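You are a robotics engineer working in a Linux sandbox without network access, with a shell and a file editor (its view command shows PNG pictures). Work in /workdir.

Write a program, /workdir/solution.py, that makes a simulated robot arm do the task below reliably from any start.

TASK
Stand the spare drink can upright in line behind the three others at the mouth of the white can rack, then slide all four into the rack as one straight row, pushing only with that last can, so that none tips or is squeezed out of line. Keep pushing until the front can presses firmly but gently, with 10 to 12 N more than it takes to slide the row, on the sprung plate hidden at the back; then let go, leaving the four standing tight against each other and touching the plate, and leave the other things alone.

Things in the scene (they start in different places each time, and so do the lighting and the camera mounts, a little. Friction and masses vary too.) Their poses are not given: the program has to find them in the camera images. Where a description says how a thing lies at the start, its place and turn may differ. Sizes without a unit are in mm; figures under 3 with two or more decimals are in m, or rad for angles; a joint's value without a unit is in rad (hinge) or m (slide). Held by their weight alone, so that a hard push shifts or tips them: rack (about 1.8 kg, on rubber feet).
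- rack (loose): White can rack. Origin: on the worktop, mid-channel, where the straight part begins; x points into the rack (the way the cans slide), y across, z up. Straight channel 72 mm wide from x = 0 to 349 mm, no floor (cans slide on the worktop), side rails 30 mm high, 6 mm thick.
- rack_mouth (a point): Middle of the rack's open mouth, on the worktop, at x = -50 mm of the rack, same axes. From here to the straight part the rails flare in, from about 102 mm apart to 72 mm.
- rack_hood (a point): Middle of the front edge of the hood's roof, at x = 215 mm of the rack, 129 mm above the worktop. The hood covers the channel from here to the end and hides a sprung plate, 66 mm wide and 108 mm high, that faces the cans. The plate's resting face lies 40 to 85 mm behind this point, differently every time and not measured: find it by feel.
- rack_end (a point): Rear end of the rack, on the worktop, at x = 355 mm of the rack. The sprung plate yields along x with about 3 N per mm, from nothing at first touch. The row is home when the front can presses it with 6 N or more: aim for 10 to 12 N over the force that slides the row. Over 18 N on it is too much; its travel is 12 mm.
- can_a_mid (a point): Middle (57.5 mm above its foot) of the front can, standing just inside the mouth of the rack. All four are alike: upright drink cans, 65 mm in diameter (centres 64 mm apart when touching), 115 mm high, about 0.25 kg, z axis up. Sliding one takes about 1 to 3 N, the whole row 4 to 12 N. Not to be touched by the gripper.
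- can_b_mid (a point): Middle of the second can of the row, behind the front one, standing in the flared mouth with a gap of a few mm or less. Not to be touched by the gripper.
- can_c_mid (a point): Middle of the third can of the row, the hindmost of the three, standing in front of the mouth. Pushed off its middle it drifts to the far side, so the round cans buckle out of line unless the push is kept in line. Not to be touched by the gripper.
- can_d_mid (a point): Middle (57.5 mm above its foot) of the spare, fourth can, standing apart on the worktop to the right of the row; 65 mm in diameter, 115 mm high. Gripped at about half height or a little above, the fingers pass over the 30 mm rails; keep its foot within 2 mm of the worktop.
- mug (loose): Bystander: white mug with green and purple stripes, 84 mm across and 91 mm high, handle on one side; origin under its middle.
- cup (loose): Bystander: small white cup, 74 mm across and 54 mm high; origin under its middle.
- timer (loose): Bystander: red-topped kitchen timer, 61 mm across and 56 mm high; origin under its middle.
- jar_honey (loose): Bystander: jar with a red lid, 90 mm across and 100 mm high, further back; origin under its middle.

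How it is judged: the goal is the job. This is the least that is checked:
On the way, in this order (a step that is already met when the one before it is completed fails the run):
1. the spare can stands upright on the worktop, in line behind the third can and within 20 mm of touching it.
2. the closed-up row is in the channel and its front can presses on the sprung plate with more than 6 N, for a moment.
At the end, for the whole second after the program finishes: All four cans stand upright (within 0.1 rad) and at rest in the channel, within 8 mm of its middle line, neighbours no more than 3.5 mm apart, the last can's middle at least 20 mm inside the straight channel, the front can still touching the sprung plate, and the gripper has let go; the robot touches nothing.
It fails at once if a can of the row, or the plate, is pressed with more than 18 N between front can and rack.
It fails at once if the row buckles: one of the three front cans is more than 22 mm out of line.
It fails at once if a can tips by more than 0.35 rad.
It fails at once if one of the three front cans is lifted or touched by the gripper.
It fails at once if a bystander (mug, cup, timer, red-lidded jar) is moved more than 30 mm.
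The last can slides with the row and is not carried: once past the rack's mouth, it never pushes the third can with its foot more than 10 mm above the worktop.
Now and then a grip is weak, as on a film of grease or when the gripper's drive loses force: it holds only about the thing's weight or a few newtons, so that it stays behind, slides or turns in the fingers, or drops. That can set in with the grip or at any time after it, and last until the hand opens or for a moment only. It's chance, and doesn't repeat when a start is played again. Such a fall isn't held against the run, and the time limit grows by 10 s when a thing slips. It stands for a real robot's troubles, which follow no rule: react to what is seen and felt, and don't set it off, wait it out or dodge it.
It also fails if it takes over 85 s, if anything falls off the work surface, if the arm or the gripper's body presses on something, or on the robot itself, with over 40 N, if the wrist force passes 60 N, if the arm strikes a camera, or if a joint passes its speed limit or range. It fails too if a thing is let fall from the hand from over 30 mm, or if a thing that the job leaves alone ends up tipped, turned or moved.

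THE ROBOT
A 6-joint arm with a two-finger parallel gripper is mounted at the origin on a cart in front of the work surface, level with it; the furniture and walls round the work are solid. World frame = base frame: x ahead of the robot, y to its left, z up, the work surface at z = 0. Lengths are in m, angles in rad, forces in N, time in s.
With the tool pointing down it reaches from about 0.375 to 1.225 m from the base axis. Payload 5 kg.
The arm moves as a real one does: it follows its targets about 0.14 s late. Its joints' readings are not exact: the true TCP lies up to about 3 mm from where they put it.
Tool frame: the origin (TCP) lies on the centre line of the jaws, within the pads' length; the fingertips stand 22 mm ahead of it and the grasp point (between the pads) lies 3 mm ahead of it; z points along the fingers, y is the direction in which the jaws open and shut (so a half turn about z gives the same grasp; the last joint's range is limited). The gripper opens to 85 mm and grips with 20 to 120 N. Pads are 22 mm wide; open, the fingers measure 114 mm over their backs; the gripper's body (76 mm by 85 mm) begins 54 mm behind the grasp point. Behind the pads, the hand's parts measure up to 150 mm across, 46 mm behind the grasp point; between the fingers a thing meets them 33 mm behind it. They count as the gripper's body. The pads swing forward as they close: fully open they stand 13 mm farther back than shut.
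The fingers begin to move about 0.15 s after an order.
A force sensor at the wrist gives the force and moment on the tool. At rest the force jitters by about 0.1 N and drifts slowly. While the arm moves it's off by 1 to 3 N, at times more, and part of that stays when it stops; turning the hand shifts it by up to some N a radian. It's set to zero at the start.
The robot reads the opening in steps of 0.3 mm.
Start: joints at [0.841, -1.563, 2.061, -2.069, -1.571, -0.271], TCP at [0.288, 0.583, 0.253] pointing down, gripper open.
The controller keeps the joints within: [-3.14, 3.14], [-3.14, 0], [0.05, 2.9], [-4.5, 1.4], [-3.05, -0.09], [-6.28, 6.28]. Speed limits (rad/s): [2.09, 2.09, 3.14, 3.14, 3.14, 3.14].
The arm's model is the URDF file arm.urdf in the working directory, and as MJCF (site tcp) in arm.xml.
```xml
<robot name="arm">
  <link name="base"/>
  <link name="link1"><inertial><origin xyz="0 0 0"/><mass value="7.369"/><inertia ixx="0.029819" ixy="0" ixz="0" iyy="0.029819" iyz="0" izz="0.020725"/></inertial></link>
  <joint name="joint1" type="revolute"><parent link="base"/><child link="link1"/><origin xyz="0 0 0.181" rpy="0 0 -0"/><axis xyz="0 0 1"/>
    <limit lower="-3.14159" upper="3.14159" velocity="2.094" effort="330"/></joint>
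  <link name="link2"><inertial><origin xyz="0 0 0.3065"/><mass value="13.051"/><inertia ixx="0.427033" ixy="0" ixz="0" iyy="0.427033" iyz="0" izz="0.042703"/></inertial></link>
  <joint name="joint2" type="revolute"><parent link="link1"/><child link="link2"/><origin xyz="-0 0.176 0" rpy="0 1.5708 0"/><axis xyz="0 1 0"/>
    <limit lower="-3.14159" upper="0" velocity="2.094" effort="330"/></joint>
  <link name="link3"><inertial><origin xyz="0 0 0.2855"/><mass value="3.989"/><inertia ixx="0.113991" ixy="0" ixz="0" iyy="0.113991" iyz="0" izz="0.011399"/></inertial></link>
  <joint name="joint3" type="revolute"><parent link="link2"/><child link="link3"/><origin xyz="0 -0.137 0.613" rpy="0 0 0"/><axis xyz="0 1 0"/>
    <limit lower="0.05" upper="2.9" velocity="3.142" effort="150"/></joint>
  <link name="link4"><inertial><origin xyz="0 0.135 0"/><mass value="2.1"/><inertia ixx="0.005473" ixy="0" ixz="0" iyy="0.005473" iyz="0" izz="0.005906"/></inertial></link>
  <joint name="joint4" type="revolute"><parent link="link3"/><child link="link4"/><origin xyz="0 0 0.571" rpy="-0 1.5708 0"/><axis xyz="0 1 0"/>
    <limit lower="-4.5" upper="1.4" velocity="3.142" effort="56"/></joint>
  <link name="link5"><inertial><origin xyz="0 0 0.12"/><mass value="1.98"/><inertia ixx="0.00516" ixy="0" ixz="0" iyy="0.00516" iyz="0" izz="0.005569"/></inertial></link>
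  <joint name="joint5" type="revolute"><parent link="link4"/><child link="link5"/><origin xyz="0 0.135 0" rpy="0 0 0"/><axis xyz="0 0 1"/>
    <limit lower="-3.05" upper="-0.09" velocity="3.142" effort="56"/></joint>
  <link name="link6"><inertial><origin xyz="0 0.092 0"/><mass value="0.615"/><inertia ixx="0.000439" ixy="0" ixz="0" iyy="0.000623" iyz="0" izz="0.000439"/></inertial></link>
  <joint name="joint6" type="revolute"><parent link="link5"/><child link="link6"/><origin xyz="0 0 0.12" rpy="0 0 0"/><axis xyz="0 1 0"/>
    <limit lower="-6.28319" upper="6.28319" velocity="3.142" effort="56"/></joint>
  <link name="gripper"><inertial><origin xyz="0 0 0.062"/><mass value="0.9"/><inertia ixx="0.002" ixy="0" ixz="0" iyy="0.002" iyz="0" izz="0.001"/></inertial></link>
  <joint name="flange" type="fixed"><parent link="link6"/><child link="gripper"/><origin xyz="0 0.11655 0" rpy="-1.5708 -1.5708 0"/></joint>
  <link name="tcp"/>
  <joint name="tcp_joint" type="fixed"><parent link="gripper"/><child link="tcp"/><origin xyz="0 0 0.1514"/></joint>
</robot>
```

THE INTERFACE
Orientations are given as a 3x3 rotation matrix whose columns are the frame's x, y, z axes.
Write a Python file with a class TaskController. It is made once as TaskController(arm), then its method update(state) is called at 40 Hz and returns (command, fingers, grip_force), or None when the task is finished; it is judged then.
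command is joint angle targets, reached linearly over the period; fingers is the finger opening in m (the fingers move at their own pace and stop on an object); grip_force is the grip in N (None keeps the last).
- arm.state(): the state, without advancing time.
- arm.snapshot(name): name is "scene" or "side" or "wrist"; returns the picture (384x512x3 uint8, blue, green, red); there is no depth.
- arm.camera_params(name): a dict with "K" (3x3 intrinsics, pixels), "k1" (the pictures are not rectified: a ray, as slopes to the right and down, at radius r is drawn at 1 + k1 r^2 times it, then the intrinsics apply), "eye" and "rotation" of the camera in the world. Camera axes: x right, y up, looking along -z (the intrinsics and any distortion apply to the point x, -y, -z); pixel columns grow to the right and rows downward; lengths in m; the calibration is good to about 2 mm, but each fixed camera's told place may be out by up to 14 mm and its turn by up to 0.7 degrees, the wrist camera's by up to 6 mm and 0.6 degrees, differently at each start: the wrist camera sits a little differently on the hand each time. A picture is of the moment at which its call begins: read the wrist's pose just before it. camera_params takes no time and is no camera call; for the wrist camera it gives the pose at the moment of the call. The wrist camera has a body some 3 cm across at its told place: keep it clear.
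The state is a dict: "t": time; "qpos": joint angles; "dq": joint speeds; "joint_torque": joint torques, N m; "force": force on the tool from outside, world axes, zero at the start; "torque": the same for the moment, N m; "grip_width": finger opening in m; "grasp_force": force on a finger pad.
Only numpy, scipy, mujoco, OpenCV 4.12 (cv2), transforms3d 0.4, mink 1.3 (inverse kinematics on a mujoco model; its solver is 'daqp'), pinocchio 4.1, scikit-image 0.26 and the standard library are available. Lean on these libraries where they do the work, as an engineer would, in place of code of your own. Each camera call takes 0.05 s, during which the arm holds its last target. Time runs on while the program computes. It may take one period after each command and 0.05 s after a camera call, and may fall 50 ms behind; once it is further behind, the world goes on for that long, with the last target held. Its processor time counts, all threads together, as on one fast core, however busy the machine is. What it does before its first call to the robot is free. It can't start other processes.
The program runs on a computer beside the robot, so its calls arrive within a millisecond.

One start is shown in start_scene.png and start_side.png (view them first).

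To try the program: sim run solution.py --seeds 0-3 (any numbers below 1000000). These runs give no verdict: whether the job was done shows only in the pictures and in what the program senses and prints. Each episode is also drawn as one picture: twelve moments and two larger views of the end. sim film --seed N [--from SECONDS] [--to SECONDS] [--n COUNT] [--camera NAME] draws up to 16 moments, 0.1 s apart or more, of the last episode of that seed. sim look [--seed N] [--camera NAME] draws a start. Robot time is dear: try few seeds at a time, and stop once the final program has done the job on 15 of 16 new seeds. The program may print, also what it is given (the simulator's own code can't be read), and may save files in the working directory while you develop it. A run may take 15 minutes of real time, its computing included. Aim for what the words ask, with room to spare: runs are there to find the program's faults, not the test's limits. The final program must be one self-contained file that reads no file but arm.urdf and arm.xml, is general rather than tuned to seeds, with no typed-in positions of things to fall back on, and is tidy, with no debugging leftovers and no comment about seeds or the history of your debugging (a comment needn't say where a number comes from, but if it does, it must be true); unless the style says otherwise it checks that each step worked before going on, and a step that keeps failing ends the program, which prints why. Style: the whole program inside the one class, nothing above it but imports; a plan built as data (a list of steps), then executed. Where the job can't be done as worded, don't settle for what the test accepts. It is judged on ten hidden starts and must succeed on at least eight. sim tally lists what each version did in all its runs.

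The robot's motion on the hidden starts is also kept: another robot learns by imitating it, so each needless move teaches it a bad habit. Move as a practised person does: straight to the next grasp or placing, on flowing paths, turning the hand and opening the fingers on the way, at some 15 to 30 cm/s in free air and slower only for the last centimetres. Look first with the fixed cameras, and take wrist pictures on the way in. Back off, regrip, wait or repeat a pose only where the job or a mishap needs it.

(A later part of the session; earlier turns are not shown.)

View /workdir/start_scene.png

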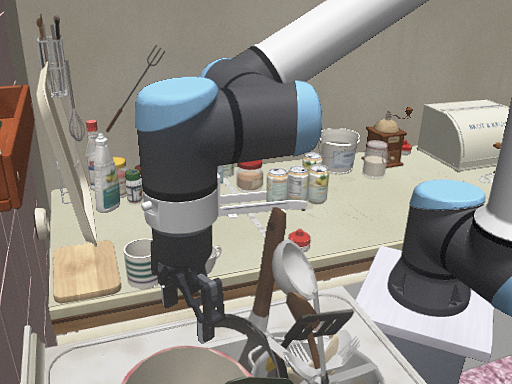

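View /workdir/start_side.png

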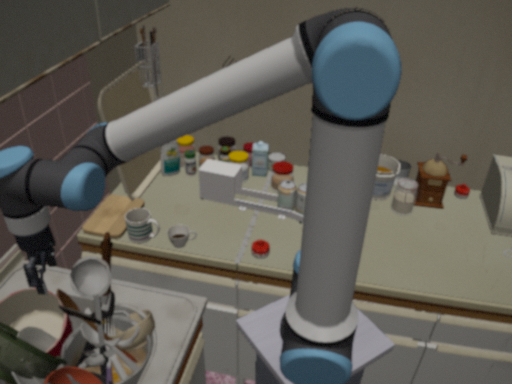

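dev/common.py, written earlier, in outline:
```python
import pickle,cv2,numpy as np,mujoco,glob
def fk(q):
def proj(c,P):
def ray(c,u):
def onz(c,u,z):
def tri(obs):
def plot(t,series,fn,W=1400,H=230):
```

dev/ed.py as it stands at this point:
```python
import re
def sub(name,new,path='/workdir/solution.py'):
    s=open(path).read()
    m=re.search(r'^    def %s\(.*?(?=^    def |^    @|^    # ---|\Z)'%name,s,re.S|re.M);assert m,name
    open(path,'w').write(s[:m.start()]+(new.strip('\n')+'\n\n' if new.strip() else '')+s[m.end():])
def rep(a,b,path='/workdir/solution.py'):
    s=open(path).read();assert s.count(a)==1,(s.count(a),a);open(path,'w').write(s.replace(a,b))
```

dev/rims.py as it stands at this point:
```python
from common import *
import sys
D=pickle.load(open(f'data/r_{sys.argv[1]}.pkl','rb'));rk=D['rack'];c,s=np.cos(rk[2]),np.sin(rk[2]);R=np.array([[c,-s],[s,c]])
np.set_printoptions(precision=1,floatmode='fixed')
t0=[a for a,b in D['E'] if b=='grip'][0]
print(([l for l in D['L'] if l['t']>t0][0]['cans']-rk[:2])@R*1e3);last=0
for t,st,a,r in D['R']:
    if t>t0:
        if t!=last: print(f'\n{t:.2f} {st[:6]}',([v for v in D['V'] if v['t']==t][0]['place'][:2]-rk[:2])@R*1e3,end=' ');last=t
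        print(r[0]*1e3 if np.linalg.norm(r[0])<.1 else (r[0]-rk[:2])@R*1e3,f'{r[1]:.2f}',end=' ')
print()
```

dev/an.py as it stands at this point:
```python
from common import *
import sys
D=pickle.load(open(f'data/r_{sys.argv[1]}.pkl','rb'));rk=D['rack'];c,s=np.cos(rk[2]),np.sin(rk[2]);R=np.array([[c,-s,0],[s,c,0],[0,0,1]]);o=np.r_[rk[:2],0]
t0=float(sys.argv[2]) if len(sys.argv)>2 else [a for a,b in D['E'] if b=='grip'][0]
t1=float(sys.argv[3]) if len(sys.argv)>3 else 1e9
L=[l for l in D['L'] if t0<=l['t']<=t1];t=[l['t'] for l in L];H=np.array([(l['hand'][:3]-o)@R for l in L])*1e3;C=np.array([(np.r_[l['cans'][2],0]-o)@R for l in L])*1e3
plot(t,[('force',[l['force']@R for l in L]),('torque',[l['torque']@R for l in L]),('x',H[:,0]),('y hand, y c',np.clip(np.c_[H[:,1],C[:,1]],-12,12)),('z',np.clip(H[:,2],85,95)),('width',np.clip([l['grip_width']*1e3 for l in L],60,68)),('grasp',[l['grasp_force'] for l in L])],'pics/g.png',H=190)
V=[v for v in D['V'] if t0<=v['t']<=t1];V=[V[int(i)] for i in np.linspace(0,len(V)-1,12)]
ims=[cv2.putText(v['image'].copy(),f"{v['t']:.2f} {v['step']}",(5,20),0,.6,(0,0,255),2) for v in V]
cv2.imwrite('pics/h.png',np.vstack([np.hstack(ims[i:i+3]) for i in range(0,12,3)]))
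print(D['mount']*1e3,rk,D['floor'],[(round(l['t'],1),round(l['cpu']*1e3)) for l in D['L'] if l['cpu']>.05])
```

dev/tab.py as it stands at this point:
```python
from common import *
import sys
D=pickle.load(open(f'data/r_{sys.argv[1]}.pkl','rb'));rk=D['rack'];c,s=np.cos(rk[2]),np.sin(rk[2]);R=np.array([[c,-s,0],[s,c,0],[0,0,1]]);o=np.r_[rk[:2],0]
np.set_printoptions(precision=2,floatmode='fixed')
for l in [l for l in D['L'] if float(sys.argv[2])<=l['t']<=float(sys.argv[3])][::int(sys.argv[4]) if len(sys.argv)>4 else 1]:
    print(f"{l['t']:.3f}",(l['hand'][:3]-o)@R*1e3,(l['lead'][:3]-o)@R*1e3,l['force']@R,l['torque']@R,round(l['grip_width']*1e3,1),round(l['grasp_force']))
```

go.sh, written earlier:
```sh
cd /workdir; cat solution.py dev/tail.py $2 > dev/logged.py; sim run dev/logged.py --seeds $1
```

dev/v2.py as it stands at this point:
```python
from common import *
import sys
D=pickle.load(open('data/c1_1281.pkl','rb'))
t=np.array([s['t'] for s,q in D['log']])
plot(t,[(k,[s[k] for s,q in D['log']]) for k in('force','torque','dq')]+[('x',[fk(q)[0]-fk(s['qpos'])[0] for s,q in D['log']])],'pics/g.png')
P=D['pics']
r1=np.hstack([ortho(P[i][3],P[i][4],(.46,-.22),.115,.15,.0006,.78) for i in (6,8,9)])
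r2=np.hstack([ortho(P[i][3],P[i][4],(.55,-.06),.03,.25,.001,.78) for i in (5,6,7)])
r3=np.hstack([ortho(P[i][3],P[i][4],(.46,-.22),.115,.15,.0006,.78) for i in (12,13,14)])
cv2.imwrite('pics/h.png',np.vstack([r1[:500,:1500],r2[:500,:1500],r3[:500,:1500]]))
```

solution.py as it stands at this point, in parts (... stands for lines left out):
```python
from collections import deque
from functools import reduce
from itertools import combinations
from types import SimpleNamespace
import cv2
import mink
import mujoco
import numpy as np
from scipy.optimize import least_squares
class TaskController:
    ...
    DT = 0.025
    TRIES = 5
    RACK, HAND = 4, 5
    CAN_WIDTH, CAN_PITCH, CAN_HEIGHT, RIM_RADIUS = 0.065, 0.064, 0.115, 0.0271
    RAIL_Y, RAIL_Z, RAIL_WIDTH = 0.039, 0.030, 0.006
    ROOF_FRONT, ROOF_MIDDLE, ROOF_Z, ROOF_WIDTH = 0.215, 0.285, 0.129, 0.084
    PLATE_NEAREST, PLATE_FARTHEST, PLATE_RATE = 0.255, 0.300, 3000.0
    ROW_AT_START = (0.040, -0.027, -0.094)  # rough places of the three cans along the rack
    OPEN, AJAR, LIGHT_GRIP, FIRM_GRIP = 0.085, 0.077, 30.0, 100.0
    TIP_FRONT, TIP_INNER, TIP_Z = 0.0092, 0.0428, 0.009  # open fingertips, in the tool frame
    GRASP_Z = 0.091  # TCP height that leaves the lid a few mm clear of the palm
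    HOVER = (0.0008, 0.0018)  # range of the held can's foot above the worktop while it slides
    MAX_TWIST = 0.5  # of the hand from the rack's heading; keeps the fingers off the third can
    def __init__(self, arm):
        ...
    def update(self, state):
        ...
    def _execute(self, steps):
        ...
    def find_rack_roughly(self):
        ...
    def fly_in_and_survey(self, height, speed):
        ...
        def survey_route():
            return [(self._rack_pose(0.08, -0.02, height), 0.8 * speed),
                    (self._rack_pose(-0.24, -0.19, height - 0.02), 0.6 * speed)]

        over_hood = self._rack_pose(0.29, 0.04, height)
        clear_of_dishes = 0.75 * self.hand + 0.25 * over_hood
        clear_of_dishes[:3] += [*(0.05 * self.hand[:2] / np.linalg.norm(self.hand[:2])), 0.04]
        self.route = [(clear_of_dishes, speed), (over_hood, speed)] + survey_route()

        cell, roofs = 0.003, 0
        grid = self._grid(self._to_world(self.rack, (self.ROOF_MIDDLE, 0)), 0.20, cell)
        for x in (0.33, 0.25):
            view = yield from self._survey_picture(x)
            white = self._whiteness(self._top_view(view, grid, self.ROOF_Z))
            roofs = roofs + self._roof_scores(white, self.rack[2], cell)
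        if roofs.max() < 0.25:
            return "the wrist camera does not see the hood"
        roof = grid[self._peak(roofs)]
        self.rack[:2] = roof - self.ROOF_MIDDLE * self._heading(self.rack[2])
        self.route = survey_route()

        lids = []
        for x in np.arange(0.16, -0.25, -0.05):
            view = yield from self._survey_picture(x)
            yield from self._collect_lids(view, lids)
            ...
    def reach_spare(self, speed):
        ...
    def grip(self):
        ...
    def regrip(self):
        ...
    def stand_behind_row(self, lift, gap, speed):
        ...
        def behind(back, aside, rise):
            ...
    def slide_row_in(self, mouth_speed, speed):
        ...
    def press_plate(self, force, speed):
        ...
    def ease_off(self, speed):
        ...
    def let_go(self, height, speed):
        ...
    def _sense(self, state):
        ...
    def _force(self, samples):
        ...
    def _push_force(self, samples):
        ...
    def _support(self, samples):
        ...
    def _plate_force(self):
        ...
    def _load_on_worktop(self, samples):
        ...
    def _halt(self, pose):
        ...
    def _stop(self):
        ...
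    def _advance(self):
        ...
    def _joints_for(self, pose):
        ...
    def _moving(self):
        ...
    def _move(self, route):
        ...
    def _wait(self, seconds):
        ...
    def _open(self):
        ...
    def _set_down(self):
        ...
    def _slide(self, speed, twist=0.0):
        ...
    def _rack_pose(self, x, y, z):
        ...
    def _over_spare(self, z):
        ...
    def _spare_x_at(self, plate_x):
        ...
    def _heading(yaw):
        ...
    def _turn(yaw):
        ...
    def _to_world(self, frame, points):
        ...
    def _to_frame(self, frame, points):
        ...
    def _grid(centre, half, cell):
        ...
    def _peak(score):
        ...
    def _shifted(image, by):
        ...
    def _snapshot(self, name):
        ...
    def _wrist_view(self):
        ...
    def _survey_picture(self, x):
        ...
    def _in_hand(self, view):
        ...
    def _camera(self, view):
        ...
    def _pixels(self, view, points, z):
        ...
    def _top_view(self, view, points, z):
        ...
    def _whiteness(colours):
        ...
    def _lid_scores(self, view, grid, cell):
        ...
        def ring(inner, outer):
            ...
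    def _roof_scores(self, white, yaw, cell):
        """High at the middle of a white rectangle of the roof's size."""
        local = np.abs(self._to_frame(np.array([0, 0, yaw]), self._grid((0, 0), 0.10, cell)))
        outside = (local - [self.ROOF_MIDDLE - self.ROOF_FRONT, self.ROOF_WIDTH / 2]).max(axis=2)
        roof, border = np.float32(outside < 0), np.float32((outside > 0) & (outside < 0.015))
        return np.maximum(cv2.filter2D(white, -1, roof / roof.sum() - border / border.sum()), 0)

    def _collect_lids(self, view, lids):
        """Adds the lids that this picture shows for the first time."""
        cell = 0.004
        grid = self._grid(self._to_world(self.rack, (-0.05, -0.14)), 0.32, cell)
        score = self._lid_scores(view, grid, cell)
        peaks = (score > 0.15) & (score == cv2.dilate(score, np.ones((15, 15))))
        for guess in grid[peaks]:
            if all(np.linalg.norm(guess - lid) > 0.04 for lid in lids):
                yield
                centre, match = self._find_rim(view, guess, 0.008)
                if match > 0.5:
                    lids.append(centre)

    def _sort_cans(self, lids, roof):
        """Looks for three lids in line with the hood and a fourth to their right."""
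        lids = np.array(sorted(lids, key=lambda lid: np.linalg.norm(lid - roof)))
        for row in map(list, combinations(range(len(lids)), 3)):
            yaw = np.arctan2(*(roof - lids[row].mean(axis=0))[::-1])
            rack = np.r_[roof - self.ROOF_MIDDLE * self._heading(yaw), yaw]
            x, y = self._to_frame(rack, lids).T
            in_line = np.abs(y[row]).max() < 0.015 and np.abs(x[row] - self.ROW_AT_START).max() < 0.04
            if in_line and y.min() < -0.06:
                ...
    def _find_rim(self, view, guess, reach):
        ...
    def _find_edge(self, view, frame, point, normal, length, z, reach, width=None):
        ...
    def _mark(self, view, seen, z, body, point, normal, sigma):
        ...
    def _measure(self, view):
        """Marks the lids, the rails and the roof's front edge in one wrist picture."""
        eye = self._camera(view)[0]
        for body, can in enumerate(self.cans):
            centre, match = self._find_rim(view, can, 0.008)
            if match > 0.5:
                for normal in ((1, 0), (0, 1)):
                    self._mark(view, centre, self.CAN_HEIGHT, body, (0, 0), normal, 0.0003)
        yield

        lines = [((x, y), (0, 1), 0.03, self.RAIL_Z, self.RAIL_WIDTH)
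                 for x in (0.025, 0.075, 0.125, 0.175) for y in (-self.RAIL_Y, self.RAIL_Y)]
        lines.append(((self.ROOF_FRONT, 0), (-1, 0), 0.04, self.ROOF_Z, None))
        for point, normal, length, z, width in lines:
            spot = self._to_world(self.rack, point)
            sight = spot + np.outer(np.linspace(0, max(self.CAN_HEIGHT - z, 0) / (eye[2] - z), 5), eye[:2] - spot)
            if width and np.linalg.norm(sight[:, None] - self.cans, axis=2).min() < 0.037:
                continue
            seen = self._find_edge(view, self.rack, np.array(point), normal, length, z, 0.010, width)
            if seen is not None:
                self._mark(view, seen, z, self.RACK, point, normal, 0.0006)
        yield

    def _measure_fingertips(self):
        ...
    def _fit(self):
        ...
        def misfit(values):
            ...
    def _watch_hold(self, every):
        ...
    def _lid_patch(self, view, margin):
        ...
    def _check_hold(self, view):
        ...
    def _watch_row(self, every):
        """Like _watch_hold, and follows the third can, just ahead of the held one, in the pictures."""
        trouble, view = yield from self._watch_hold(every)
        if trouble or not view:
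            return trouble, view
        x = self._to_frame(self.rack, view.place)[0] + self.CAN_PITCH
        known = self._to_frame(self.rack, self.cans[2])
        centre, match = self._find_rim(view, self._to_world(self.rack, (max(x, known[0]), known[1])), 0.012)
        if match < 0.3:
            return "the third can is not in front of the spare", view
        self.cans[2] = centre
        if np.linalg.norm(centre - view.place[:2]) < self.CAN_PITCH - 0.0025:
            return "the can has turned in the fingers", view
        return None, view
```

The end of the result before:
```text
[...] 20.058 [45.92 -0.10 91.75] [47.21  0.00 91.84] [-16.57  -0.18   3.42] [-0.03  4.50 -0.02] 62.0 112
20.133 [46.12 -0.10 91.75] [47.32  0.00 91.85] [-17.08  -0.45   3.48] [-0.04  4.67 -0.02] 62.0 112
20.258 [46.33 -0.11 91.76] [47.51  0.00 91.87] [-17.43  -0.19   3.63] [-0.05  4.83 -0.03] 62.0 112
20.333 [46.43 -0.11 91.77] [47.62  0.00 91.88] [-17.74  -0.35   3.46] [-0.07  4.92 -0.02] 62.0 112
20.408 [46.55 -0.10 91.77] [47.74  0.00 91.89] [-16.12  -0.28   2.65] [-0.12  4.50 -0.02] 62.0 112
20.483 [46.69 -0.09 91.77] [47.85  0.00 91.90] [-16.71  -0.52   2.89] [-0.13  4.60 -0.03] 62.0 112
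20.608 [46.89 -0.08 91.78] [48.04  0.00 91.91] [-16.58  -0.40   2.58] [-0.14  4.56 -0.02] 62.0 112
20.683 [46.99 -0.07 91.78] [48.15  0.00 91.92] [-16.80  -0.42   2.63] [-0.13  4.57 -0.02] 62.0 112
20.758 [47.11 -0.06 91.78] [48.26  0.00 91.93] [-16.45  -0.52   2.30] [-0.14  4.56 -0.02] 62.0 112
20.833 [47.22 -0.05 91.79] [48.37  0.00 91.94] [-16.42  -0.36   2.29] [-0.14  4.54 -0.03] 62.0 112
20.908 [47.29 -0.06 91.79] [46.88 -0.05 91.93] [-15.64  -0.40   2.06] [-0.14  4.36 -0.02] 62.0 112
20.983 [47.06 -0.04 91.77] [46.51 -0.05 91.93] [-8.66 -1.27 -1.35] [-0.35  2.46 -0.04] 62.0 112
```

```bash
cd /workdir; cat > dev/v7.py <<'E'
from common import *
import sys,os;os.chdir('/workdir');sys.path.insert(0,'/workdir')
from solution import TaskController as T
from types import SimpleNamespace as S
FP=[]
for f in sorted(glob.glob('data/r_*')):
    D=pickle.load(open(f,'rb'));c=T(None);c.rack=D['rack'];g0=[a for a,b in D['E'] if b=='grip']
    if not g0: continue
    cans=[l for l in D['L'] if l['t']>g0[0]][0]['cans'];tp=[]
    for v in D['V'][4:]:
        v=S(**v)
        if v.step!='fly_in_and_survey':break
        c.mount=np.zeros(6);g=c._grid(c._to_world(c.rack,(-.05,-.14)),.32,.004);s=c._lid_scores(v,g,.004);pk=(s>.12)&(s==cv2.dilate(s,np.ones((15,15))))
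        for p,q in zip(g[pk],s[pk]):
            x,m=c._find_rim(v,p,.008);k=np.linalg.norm(cans-p,axis=1).argmin()
            if np.linalg.norm(cans[k]-p)>.025: FP.append((round(m,2),round(float(q),2),f[7:11],p))
            else:
                c.mount=D['mount'];x2,m2=c._find_rim(v,cans[k],.008);c.mount=np.zeros(6);tp.append(f'{q:.2f}/{m:.2f}/{np.linalg.norm(x2-cans[k])*1e3:.1f}')
    print(f[7:11],' '.join(tp[:14]))
print(len(FP));[print(x) for x in sorted(FP,key=lambda x:-x[0])[:6]];[print(x) for x in sorted(FP,key=lambda x:-x[1])[:4]]
E
python dev/v7.py
```

```text
1281 0.38/0.43/0.4 0.53/0.76/0.2 0.49/0.81/0.1 0.19/0.29/1.3 0.53/0.70/0.3 0.54/0.81/0.1 0.51/0.84/0.2 0.14/0.39/1.1 0.52/0.78/0.1 0.52/0.84/0.2 0.51/0.88/0.2 0.25/0.42/0.3 0.50/0.81/0.1 0.51/0.86/0.1
1296 0.49/0.54/0.0 0.50/0.79/0.3 0.48/0.74/0.3 0.47/0.76/0.1 0.51/0.77/0.1 0.46/0.79/0.1 0.45/0.78/0.1 0.51/0.82/0.2 0.43/0.81/0.3 0.45/0.51/0.4 0.45/0.77/0.2 0.52/0.85/0.2 0.39/0.82/0.3
1497 0.25/0.37/0.6 0.47/0.70/0.1 0.41/0.80/0.1 0.34/0.71/0.1 0.47/0.75/0.1 0.34/0.77/0.2 0.45/0.53/0.2 0.34/0.75/0.1 0.46/0.83/0.2 0.31/0.83/0.3
1983 0.16/0.19/2.1 0.43/0.28/1.7 0.45/0.40/1.5 0.39/0.42/2.7 0.27/0.35/1.1 0.39/0.40/1.6 0.44/0.39/2.4 0.41/0.40/3.2 0.35/0.54/0.1 0.39/0.44/1.4 0.44/0.38/0.4 0.41/0.45/0.6 0.30/0.58/0.8 0.41/0.42/1.4
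2240 0.41/0.74/0.3 0.36/0.77/0.0 0.44/0.55/0.3 0.45/0.78/0.1 0.40/0.83/0.2 0.38/0.76/0.5 0.45/0.78/0.4 0.37/0.81/0.2 0.39/0.81/0.3 0.44/0.79/0.3 0.36/0.85/0.2 0.41/0.82/0.1 0.43/0.81/0.2 0.38/0.86/0.1
2361 0.43/0.80/0.2 0.34/0.80/0.1 0.41/0.45/0.3 0.43/0.84/0.2 0.37/0.80/0.2 0.29/0.41/0.6 0.36/0.82/0.2 0.45/0.85/0.2 0.38/0.85/0.2 0.36/0.83/0.2 0.29/0.80/0.2 0.42/0.85/0.1 0.35/0.85/0.2
2597 0.54/0.56/0.3 0.50/0.80/0.0 0.46/0.85/0.1 0.18/0.21/0.6 0.42/0.82/0.1 0.53/0.83/0.0 0.50/0.84/0.0 0.59/0.73/0.2 0.44/0.79/0.2 0.53/0.82/0.3 0.50/0.84/0.1
2751 0.61/0.48/0.3 0.52/0.82/0.1 0.51/0.85/0.1 0.32/0.48/0.7 0.45/0.78/0.1 0.52/0.83/0.1 0.54/0.84/0.1 0.45/0.79/0.4 0.40/0.78/0.2 0.55/0.83/0.2 0.57/0.89/0.2
3143 0.19/0.31/0.4 0.47/0.75/0.2 0.40/0.75/0.1 0.42/0.74/0.1 0.49/0.76/0.1 0.42/0.79/0.2 0.16/0.36/0.2 0.42/0.75/0.3 0.52/0.82/0.2 0.43/0.86/0.3 0.31/0.83/0.3 0.42/0.81/0.1 0.47/0.84/0.2 0.40/0.87/0.2
3244 0.48/0.44/0.2 0.40/0.77/0.2 0.37/0.78/0.1 0.13/0.39/1.5 0.33/0.70/0.2 0.40/0.80/0.1 0.43/0.83/0.2 0.19/0.45/0.9 0.29/0.77/0.1 0.40/0.83/0.1 0.42/0.88/0.2 0.44/0.55/0.6 0.30/0.79/0.2 0.40/0.84/0.1
3346 0.47/0.64/0.1 0.43/0.69/0.1 0.40/0.80/0.2 0.40/0.68/0.1 0.46/0.79/0.1 0.42/0.78/0.1 0.41/0.70/0.1 0.48/0.82/0.1 0.43/0.83/0.2 0.40/0.77/0.1 0.45/0.79/0.1 0.42/0.84/0.1 0.42/0.79/0.0 0.46/0.80/0.1
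3967 0.34/0.68/0.3 0.53/0.46/0.4 0.47/0.33/9.5 0.40/0.66/0.1 0.30/0.78/0.1 0.45/0.75/0.1 0.39/0.78/0.1
4746 0.34/0.42/0.2 0.47/0.79/0.1 0.40/0.75/0.2 0.35/0.73/0.2 0.50/0.77/0.1 0.41/0.77/0.2 0.19/0.33/0.3 0.30/0.76/0.1 0.49/0.77/0.2 0.43/0.82/0.2 0.32/0.77/0.1 0.29/0.78/0.0 0.48/0.79/0.0 0.40/0.83/0.1
4778 0.39/0.79/0.2 0.50/0.80/0.1 0.50/0.79/0.1 0.38/0.79/0.3 0.45/0.79/0.2 0.46/0.77/0.1 0.43/0.82/0.3
178
(np.float32(0.27), 0.18, '3967', array([ 0.6983, -0.2278], dtype=float32))
(np.float32(0.26), 0.19, '3244', array([ 0.7381, -0.2702], dtype=float32))
(np.float32(0.25), 0.17, '2361', array([ 0.5999, -0.2403], dtype=float32))
(np.float32(0.25), 0.19, '2361', array([ 0.7079, -0.2363], dtype=float32))
(np.float32(0.25), 0.28, '4746', array([ 0.7041, -0.223 ], dtype=float32))
(np.float32(0.25), 0.12, '4778', array([ 0.5944, -0.3099], dtype=float32))
(np.float32(0.16), 0.37, '3244', array([ 0.7421, -0.1582], dtype=float32))
(np.float32(0.18), 0.36, '1296', array([ 0.4645, -0.5984], dtype=float32))
(np.float32(0.17), 0.36, '3967', array([ 0.4303, -0.5798], dtype=float32))
(np.float32(0.22), 0.35, '1296', array([ 0.4645, -0.5984], dtype=float32))
```

```bash
cd /workdir; cat > dev/e12.py <<'E'
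from ed import *
sub('_collect_lids','''
    def _collect_lids(self, view, lids):
        """Adds the lids of this picture to those seen before, keeping the best sighting of each."""
        cell = 0.004
        grid = self._grid(self._to_world(self.rack, (-0.05, -0.14)), 0.32, cell)
        score = self._lid_scores(view, grid, cell)
        peaks = (score > 0.2) & (score == cv2.dilate(score, np.ones((15, 15))))
        for guess in grid[peaks]:
            same = next((place for place in lids if np.linalg.norm(guess - place) < 0.04), None)
            best = lids.get(same, self.RIM_FAINT)
            if best < self.RIM_CLEAR:
                yield
                centre, match = self._find_rim(view, guess, 0.008)
                if match > best:
                    lids.pop(same, None)
                    lids[tuple(centre)] = match
''')
rep('        lids = []\n','        lids = {}  # place: how well its rim matched\n')
rep('''            centre, match = self._find_rim(view, can, 0.008)
            if match > 0.5:
                for normal in ((1, 0), (0, 1)):
                    self._mark(view, centre, self.CAN_HEIGHT, body, (0, 0), normal, 0.0003)
''','''            centre, match = self._find_rim(view, can, 0.010)
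            if match > self.RIM_FAINT:
                sigma = 0.0003 if match > self.RIM_CLEAR else 0.0012
                for normal in ((1, 0), (0, 1)):
                    self._mark(view, centre, self.CAN_HEIGHT, body, (0, 0), normal, sigma)
''')
rep('    RAIL_Y,','    RIM_FAINT, RIM_CLEAR = 0.36, 0.6  # match of a blurred or partly hidden rim, and of a sharp one\n    RAIL_Y,')
rep('if match < 0.3:','if match < self.RIM_FAINT:')
rep('height), 0.8 * speed)','height), 0.65 * speed)')
rep('height - 0.02), 0.6 * speed)','height - 0.02), 0.55 * speed)')
s=open('/workdir/solution.py').read();open('/workdir/solution.py','w').write(s.rstrip()+'\n')
E
cd dev; python e12.py; cd ..; awk 'length>120' solution.py; bash dev/go.sh 100,102,107 | grep -v -e peaks; python dev/sm.py 3; python - <<'E'
import sys;sys.path.insert(0,'dev')
from common import *
D=pickle.load(open('data/r_2698.pkl','rb'));L=[l for l in D['L'] if l['t']<13];t=np.array([l['t'] for l in L]);H=np.array([l['hand'] for l in L])
J=np.zeros((6,6));sp=[]
for l in L:
    fk(l['qpos']);mujoco.mj_comPos(m,d);mujoco.mj_jacSite(m,d,J[:3],J[3:],0);sp.append(np.linalg.norm(J[:3]@l['dq']))
plot(t,[('xyz',H[:,:3]),('speed',sp),('yaw',H[:,3])],'pics/g.png')
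E
```

View /workdir/pics/g.png

```text
seed 100: ran (25.76 s, 0.21 s of it while the program computed)
  printed:
    11.1 s, slide_row_in: the can has turned in the fingers
    Pressed the plate with 10.7 N, 3.3 mm past the first touch.
    The row is home.
    key 1983 [(0.0, 'find_rack_roughly'), (0.3, 'fly_in_and_survey'), (4.6, 'reach_spare'), (6.9, 'grip'), (7.3, 'stand_behind_row'), (10.4, 'slide_row_in'), (11.1, 'regrip'), (12.7, 'slide_row_in'), (18.0, 'press_plate'), (22.4, 'ease_off'), (22.8, 'let_go')]
seed 102: ran (23.61 s, 0.31 s of it while the program computed)
  printed:
    Pressed the plate with 10.6 N, 3.6 mm past the first touch.
    The row is home.
    key 3888 [(0.0, 'find_rack_roughly'), (0.3, 'fly_in_and_survey'), (4.3, 'reach_spare'), (7.3, 'grip'), (7.7, 'stand_behind_row'), (10.8, 'slide_row_in'), (16.6, 'press_plate'), (19.8, 'ease_off'), (20.3, 'let_go')]
seed 107: ran (24.57 s, 0.12 s of it while the program computed)
  printed:
    8.4 s, stand_behind_row: the grip has gone slack
    Pressed the plate with 10.7 N, 3.3 mm past the first touch.
    The row is home.
    key 2698 [(0.0, 'find_rack_roughly'), (0.2, 'fly_in_and_survey'), (5.5, 'reach_spare'), (7.8, 'grip'), (8.2, 'stand_behind_row'), (8.4, 'regrip'), (9.8, 'stand_behind_row'), (13.1, 'slide_row_in'), (18.9, 'press_plate'), (21.0, 'ease_off'), (21.4, 'let_go')]
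seed 100 drawn, picture: /workdir/pics/film_43_100.png
seed 102 drawn, picture: /workdir/pics/film_43_102.png
seed 107 drawn, picture: /workdir/pics/film_43_107.png
3 run
r_3888.pkl rack [ 392.7 -262.2   41.6] cans [  28.8   -0.9  -37.7   -2.1 -105.5   -0.4  -92.3 -227.9]
  c_y [ 0.7  0.7  0.7  2.3  3.7  2.9  1.7  0.8  0.1 -0.2 -0.2 -0.2 -0.1  0.1  0.1  0.2  0.2  0.3  0.3  0.3  0.3  0.3  0.3  0.4  0.4  0.4  0.4  0.4  0.4]
  yaw [  0   0   0  -1  -2  -3  -6  -8 -10 -10 -11 -11 -10 -10 -10 -10 -10 -10 -11 -11 -11 -11 -11 -11 -11 -11 -11 -11 -11]
  slide Fmed 4.1 max 5.7 at -6 Fy 3.7; hold min 0.96 shift [0.5 0.0] press Fmax 16.1 hover 1.0 final [ 45.3   0.6   0.8 109.9  -0.3   0.7]
  rails at end [ -0.7   9.3  -0.8   8.0  -0.9 -10.2]
r_2698.pkl rack [ 435.5 -149.0   49.6] cans [  28.6   -2.1  -39.1    1.2 -106.4   -2.5 -202.0 -253.2]
  c_y [-1.8 -1.9 -1.7 -2.0 -3.5 -4.4 -3.4 -2.1 -1.1 -0.6 -0.3 -0.5 -0.7 -0.6 -0.4 -0.2 -0.1 -0.0  0.0  0.0  0.0 -0.0 -0.0 -0.0 -0.0 -0.1 -0.1 -0.1 -0.1]
  yaw [ 0  0  1  2  4  6  8 11 14 16 17 18 18 18 19 19 20 20 20 20 20 20 20 20 20 20 20 20 20]
  slide Fmed 4.0 max 5.4 at -38 Fy 3.4; hold min 0.93 shift [0.5 0.0] press Fmax 17.7 hover 0.8 final [34.3  0.1  0.8 98.7 -0.0  0.8]
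  rails at end [-4.0 -0.4  nan -0.1  nan  nan]
r_1983.pkl rack [ 429.7 -270.7   45.3] cans [  33.5    0.3  -32.3   -0.2 -100.1   -0.4   -2.5 -147.7]
  c_y [ 3.4  3.2  2.7  3.3  0.8 -0.6 -0.7 -0.2 -0.0  0.2  0.2  0.2  0.1  0.1  0.0  0.0 -0.0 -0.0 -0.0 -0.0 -0.0 -0.0 -0.0 -0.0 -0.0 -0.0 -0.0 -0.0 -0.0]
  yaw [ 0 -2 -4  0 -2 -4 -5 -5 -5 -4 -4 -4 -5 -5 -5 -5 -5 -5 -5 -5 -5 -5 -5 -5 -5 -5 -5 -5 -5]
  slide Fmed 4.5 max 6.6 at -162 Fy 3.8; hold min 0.98 shift [0.5 0.0] press Fmax 17.4 hover 0.3 final [ 63.3  -1.3   0.8 128.6  -1.7   0.7]
  rails at end [ 0.4  2.4  0.2  nan -0.0  1.0]
```

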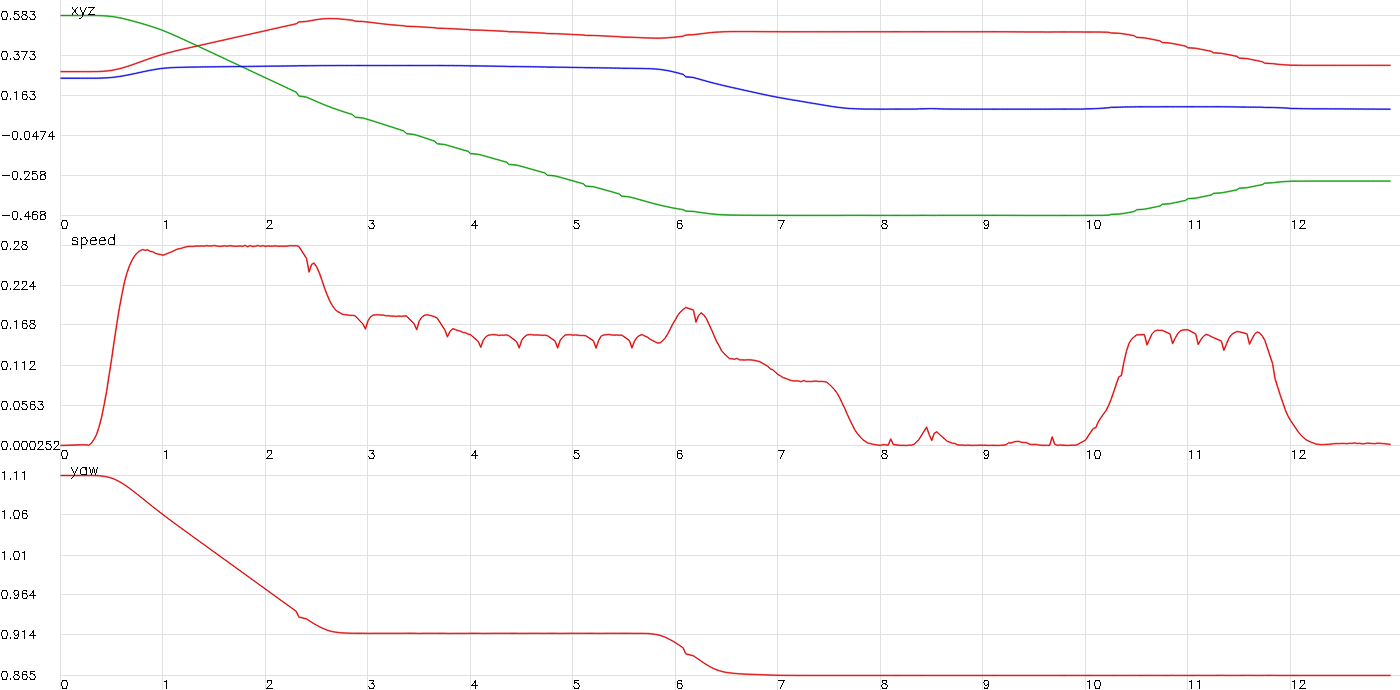

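```bash
cd /workdir; python dev/rims.py 1983 | sed -n 12,32p; python dev/an.py 1983; python dev/tab.py 1983 10.2 11.2 2; cat > dev/dist.py <<'E'
from common import *
for f in sorted(glob.glob('data/r_*')):
    D=pickle.load(open(f,'rb'));V={v['t']:v for v in D['V']}
    x=[np.linalg.norm(r[0]-V[t]['place'][:2])*1e3 for t,st,a,r in D['R'] if st=='slide_row_in' and a]
    if x: print(f,round(min(x),1),round(np.median(x),1),D['mount']*1e3)
E
python dev/dist.py
```

```text
9.03 stand_ [-174.4  -82.4] [0.5 0.0] 0.99 
9.28 stand_ [-176.1  -46.1] [0.5 0.0] 0.99 
9.53 stand_ [-173.7  -10.4] [0.5 0.0] 0.99 
9.78 stand_ [-173.0   -0.6] [0.5 0.0] 0.99 
10.45 stand_ [-173.1   -0.2] [0.5 0.0] 0.99 [-106.2    3.4] 0.77 
10.65 slide_ [-172.5   -0.2] [0.5 0.0] 0.99 [-105.9    3.4] 0.75 
10.85 slide_ [-167.7    0.1] [0.5 0.0] 0.99 [-105.8    3.2] 0.79 
11.05 slide_ [-161.9    0.1] [0.5 0.0] 0.98 [-101.9    2.7] 0.78 
11.85 regrip [-159.0    0.1] [-165.0    4.4] 0.44 
12.90 slide_ [-164.5    3.9] [0.0 0.0] 0.99 [-98.9   3.3] 0.73 
13.10 slide_ [-159.8    1.4] [0.5 0.0] 0.98 [-94.1   0.8] 0.75 
13.30 slide_ [-153.9    0.3] [0.5 0.0] 0.98 [-88.1  -0.6] 0.69 
13.50 slide_ [-147.9    0.1] [0.5 0.0] 0.98 [-82.1  -0.7] 0.70 
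13.70 slide_ [-141.9    0.1] [0.5 0.0] 0.98 [-76.0  -0.2] 0.73 
13.90 slide_ [-135.9    0.1] [0.5 0.0] 0.98 [-70.0  -0.0] 0.72 
14.10 slide_ [-129.9    0.1] [0.5 0.0] 0.98 [-64.0   0.2] 0.72 
14.30 slide_ [-123.9    0.1] [0.5 0.0] 0.98 [-58.1   0.2] 0.69 
14.50 slide_ [-117.9    0.0] [0.5 0.0] 0.98 [-52.1   0.2] 0.68 
14.70 slide_ [-111.9    0.0] [0.5 0.0] 0.98 [-46.1   0.1] 0.68 
14.90 slide_ [-105.9    0.0] [0.5 0.0] 0.98 [-40.1   0.1] 0.68 
15.10 slide_ [-99.9   0.0] [0.5 0.0] 0.98 [-34.1   0.0] 0.68 
[  2.837   -1.9679  -1.8817  -4.0465  17.8435 -13.5944] [ 0.4297 -0.2707  0.7908] 0.09232730574046508 [(0.0, 460), (4.6, 187), (4.7, 157), (4.7, 138), (4.8, 113), (4.8, 138), (5.2, 146), (7.7, 53), (8.7, 55), (9.0, 65), (9.7, 60), (10.4, 65), (10.6, 98), (10.8, 104), (11.0, 55), (11.8, 83), (12.8, 105), (13.1, 66), (13.2, 67), (13.4, 104), (13.7, 66), (13.8, 58), (14.1, 93), (14.2, 90), (14.4, 63), (14.7, 99), (14.8, 74), (15.1, 66), (15.2, 96), (15.4, 61), (15.7, 55), (15.8, 56), (16.1, 57), (16.2, 56), (16.4, 59), (16.6, 55), (16.9, 59), (17.1, 57), (17.2, 59), (17.4, 60), (17.6, 70), (17.9, 66), (18.2, 61), (18.6, 90), (18.9, 58), (19.2, 94), (19.6, 62), (19.9, 99), (20.3, 97), (20.6, 88), (21.0, 84), (21.4, 59), (21.7, 75), (22.1, 94), (22.4, 96), (24.4, 81)]
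10.200 [-173.03   -0.17   91.76] [-173.13   -0.35   91.42] [-0.21  0.52 -2.87] [-0.02 -0.02 -0.00] 62.5 109
10.250 [-173.03   -0.17   91.61] [-173.13   -0.35   91.27] [-0.22  0.33 -2.53] [-0.01 -0.03  0.00] 62.5 109
10.300 [-173.07   -0.20   91.51] [-173.13   -0.35   91.55] [0.12 2.67 2.31] [ 0.71 -0.05 -0.02] 62.5 110
10.350 [-173.12   -0.23   91.48] [-173.13   -0.35   91.55] [0.19 3.98 4.62] [ 1.13 -0.09 -0.02] 62.5 110
10.400 [-173.12   -0.23   91.50] [-171.63   -0.21   92.03] [0.27 3.88 3.97] [ 1.05 -0.10 -0.02] 62.5 110
10.500 [-173.10   -0.23   91.51] [-170.13   -0.14   92.19] [0.16 3.20 3.01] [ 0.91 -0.08 -0.02] 62.5 110
10.550 [-172.93   -0.22   91.54] [-168.63   -0.09   92.27] [-0.50  1.92  0.91] [ 0.55  0.08 -0.01] 62.5 110
10.600 [-171.49   -0.10   91.76] [-165.63   -0.03   92.34] [-0.64  0.14 -1.96] [-0.06  0.06 -0.00] 62.5 109
10.700 [-170.36   -0.00   91.88] [-164.13   -0.02   92.34] [-0.61  0.11 -3.08] [-0.01  0.02  0.00] 62.5 109
10.750 [-169.12    0.04   92.00] [-162.63   -0.01   92.35] [-0.99  1.05 -2.39] [-0.02  0.00 -0.00] 62.5 109
10.800 [-166.14    0.11   92.12] [-159.63   -0.00   92.35] [-0.18  0.33 -2.71] [-0.02 -0.01  0.00] 62.5 109
10.900 [-164.81    0.08   92.21] [-158.13   -0.00   92.35] [-2.53  1.02 -1.41] [0.04 0.67 0.02] 62.5 109
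10.950 [-163.44    0.04   92.28] [-156.63   -0.00   92.35] [-2.28  0.70 -1.02] [0.01 0.58 0.01] 62.5 109
11.000 [-160.35    0.07   92.28] [-160.85    0.07   92.35] [-1.75  0.25 -1.57] [0.02 0.55 0.01] 62.5 109
11.100 [-159.04    0.08   92.28] [-161.35    0.07   92.35] [-1.12  0.09 -2.32] [-0.16  0.53 -0.01] 62.5 109
11.150 [-159.17    0.14   92.26] [-158.95    0.11   92.35] [-0.45  0.27 -3.28] [-0.06  0.20 -0.00] 62.5 109
11.200 [-159.40    0.19   92.21] [-158.95    0.11   92.35] [-0.06  0.35 -2.66] [-0.03  0.03 -0.00] 62.5 109
data/r_1281.pkl 64.5 64.7 [ 3.1603  1.8076  1.7375 -3.936  -2.4358 -7.7299]
data/r_1296.pkl 64.2 64.6 [ 0.4908 -3.8989  4.5407 -3.5321  0.2577 -8.1765]
data/r_1497.pkl 63.3 64.1 [  0.417   -3.326    1.8903  -6.5108  -1.4657 -11.3147]
data/r_1983.pkl 60.1 65.8 [  2.837   -1.9679  -1.8817  -4.0465  17.8435 -13.5944]
data/r_2240.pkl 64.0 64.4 [-0.7208 -2.2932 -4.8467 -6.2779  3.7922 -3.8797]
data/r_2361.pkl 63.8 63.9 [ -3.0073  -2.836   -2.6568   5.0502  -1.2539 -14.1102]
data/r_2597.pkl 63.5 64.3 [ 3.0055 -1.2349  2.1977  2.8132  0.6754 -2.7936]
data/r_2698.pkl 65.2 65.4 [ 1.7167 -3.5736 -1.521  -6.0076 -7.2272 -4.0549]
data/r_2751.pkl 63.4 63.6 [-0.0705 -2.7696  2.1545 -6.8908  2.6915 -9.3087]
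data/r_3143.pkl 63.0 64.2 [-0.3844 -5.9546  1.0407  2.0785 -1.4202 -1.3126]
data/r_3244.pkl 63.1 63.4 [  3.6292  -5.0328   1.8939 -11.4759   3.4004  -7.2377]
data/r_3346.pkl 63.3 64.5 [ 3.7703 -0.3039  1.4292 -1.9306 -1.4794 -8.0224]
data/r_3888.pkl 64.2 64.4 [-1.0281 -0.4582 -5.0503  1.3212 -2.7048 -5.7439]
data/r_3967.pkl 64.6 64.7 [  5.5343  -2.2632  -0.664    6.6392  -1.0668 -15.8403]
data/r_4746.pkl 64.7 64.8 [  3.1084  -3.8131  -0.1006   5.74    -0.1647 -12.5519]
data/r_4778.pkl 63.8 63.9 [ 0.3628  0.4002  1.1797 -0.198   3.7126 -2.8817]
```

```bash
cd /workdir; cat > dev/blur.py <<'E'
from common import *
import sys,os;os.chdir('/workdir');sys.path.insert(0,'/workdir')
from solution import TaskController as T
from types import SimpleNamespace as S
import copy
for k in sys.argv[1:]:
  D=pickle.load(open(f'data/r_{k}.pkl','rb'));J=np.zeros((6,6));V=[S(**v) for v in D['V'] if v['step'] in('fly_in_and_survey','reach_spare')]
  tt=np.array([l['t'] for l in D['L']]);vs=[]
  for l in D['L']: fk(l['qpos']);mujoco.mj_comPos(m,d);mujoco.mj_jacSite(m,d,J[:3],J[3:],0);vs.append(J[:3]@l['dq'])
  near=S(**[v for v in D['V'] if v['step']=='stand_behind_row'][-1]);l0=[l for l in D['L'] if l['cans'] is not None][0]
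  for dt in(0,-.006,-.012,-.018,-.024,.006):
    c=T(None);c.rack=l0['rack'].copy();c.cans=l0['cans'].copy();c.rack=D['rack'].copy()
    for v in V:
        w=copy.copy(v);w.marks=[];w.place=v.place+dt*vs[abs(tt-(v.t-.05)).argmin()];c.views.append(w);list(c._measure(w))
    c.fingertips=c._measure_fingertips();r=c._fit();x,q=c._find_rim(near,c.cans[2],.012)
    print(k,dt,r,c.mount*1e3,'c err',(c._to_frame(c.rack,x)-c._to_frame(c.rack,c.cans[2]))*1e3,'near c',c._to_frame(c.rack,x)*1e3,[len(v.marks) for v in c.views])
D=pickle.load(open('data/r_1983.pkl','rb'));V=[v for v in D['V'] if v['step'] in('fly_in_and_survey','reach_spare')]
cv2.imwrite('pics/h.png',np.hstack([cv2.resize(v['image'][100:384,130:450],None,fx=2.2,fy=2.2) for v in V[-2:]]))
E
python dev/blur.py 1983 2240 3346
```

View /workdir/pics/h.png

```text
1983 0 None [  3.0665  -2.0972  -1.7618  -4.4247  16.2277 -14.3096] c err [-5.4393  3.9554] near c [-109.1257    4.426 ] [7, 13, 14, 14, 15, 13]
1983 -0.006 None [  4.2385  -1.729   -0.4819  -1.472    5.4668 -14.3799] c err [-1.8914  2.3399] near c [-107.5314    2.9151] [7, 13, 14, 14, 15, 13]
1983 -0.012 None [  5.1915  -1.7335   0.5694  -0.4055  -3.1547 -15.586 ] c err [0.826  1.6295] near c [-106.4649    2.1945] [7, 13, 14, 14, 15, 13]
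1983 -0.018 None [  6.2681  -1.6543   1.9043   1.0564 -13.9986 -16.3664] c err [4.4809 0.5974] near c [-104.8584    1.3327] [7, 13, 14, 14, 15, 13]
1983 -0.024 None [  7.0719  -1.5872   2.8573   1.785  -21.8303 -16.3119] c err [ 6.8786 -0.5253] near c [-103.99      0.4303] [7, 13, 14, 14, 15, 13]
1983 0.006 None [  2.2009  -2.704   -2.7611  -8.4533  24.2053 -15.0278] c err [-7.7518  5.9727] near c [-109.934     6.4496] [7, 13, 14, 14, 15, 13]
2240 0 None [-0.5347 -2.1802 -4.7834 -5.6272  2.5684 -3.7438] c err [-0.5376  1.1942] near c [-106.0597    2.6688] [6, 10, 12, 14, 13, 13, 13, 10, 9, 5]
2240 -0.006 None [-0.0255 -1.2404 -4.5955 -0.0388 -1.012  -2.8016] c err [ 0.2313 -1.193 ] near c [-106.3755    0.0778] [6, 10, 12, 14, 13, 13, 13, 10, 9, 5]
2240 -0.012 None [ 0.3001 -0.7112 -4.5072  2.6865 -3.1775 -1.5591] c err [ 0.2827 -2.9043] near c [-107.1498   -1.7646] [6, 10, 12, 14, 13, 13, 13, 11, 9, 5]
2240 -0.018 None [ 0.5647 -0.3814 -4.3346  4.1571 -5.2753 -0.3367] c err [ 0.2154 -4.2275] near c [-107.9078   -3.1146] [6, 10, 12, 14, 13, 13, 13, 11, 9, 5]
2240 -0.024 None [ 0.8263 -0.0895 -4.1372  5.5041 -7.4268  0.7194] c err [ 0.1744 -5.5169] near c [-108.6459   -4.4175] [6, 10, 12, 14, 13, 13, 13, 11, 9, 5]
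2240 0.006 None [ -1.1099  -3.0037  -5.3584 -11.082    7.6455  -3.9476] c err [-1.6059  3.4071] near c [-106.0415    5.0351] [6, 10, 12, 14, 13, 13, 13, 10, 9, 4]
3346 0 None [ 3.829  -0.3357  1.4903 -2.0532 -2.001  -8.1819] c err [-0.8067  2.1141] near c [-105.7501    4.2347] [6, 13, 14, 14, 13, 13, 11, 11, 9, 2]
3346 -0.006 None [ 4.1936  0.2983  1.4346  1.2893 -4.1358 -7.0213] c err [-0.6891  0.3549] near c [-106.4223    2.2838] [6, 13, 14, 14, 13, 13, 11, 11, 9, 2]
3346 -0.012 None [ 4.4894  0.7479  1.2839  2.9988 -5.3397 -5.2859] c err [-0.9662 -1.0266] near c [-107.3698    0.971 ] [6, 13, 14, 14, 13, 13, 11, 11, 9, 2]
3346 -0.018 None [ 4.7208  0.7902  1.3616  2.6231 -6.9894 -4.3271] c err [-1.2599 -1.8344] near c [-108.23    0.29] [6, 13, 14, 14, 13, 13, 11, 11, 9, 2]
3346 -0.024 None [ 4.9406  1.101   1.6001  4.0907 -9.0358 -3.1437] c err [-1.4422 -3.0763] near c [-109.0446   -1.281 ] [6, 13, 14, 14, 13, 13, 11, 11, 9, 2]
3346 0.006 None [ 3.4133 -1.1944  0.9985 -7.6331  2.1322 -8.8684] c err [-1.5556  4.2561] near c [-105.6369    6.6798] [7, 13, 14, 14, 13, 13, 11, 11, 9, 2]
```

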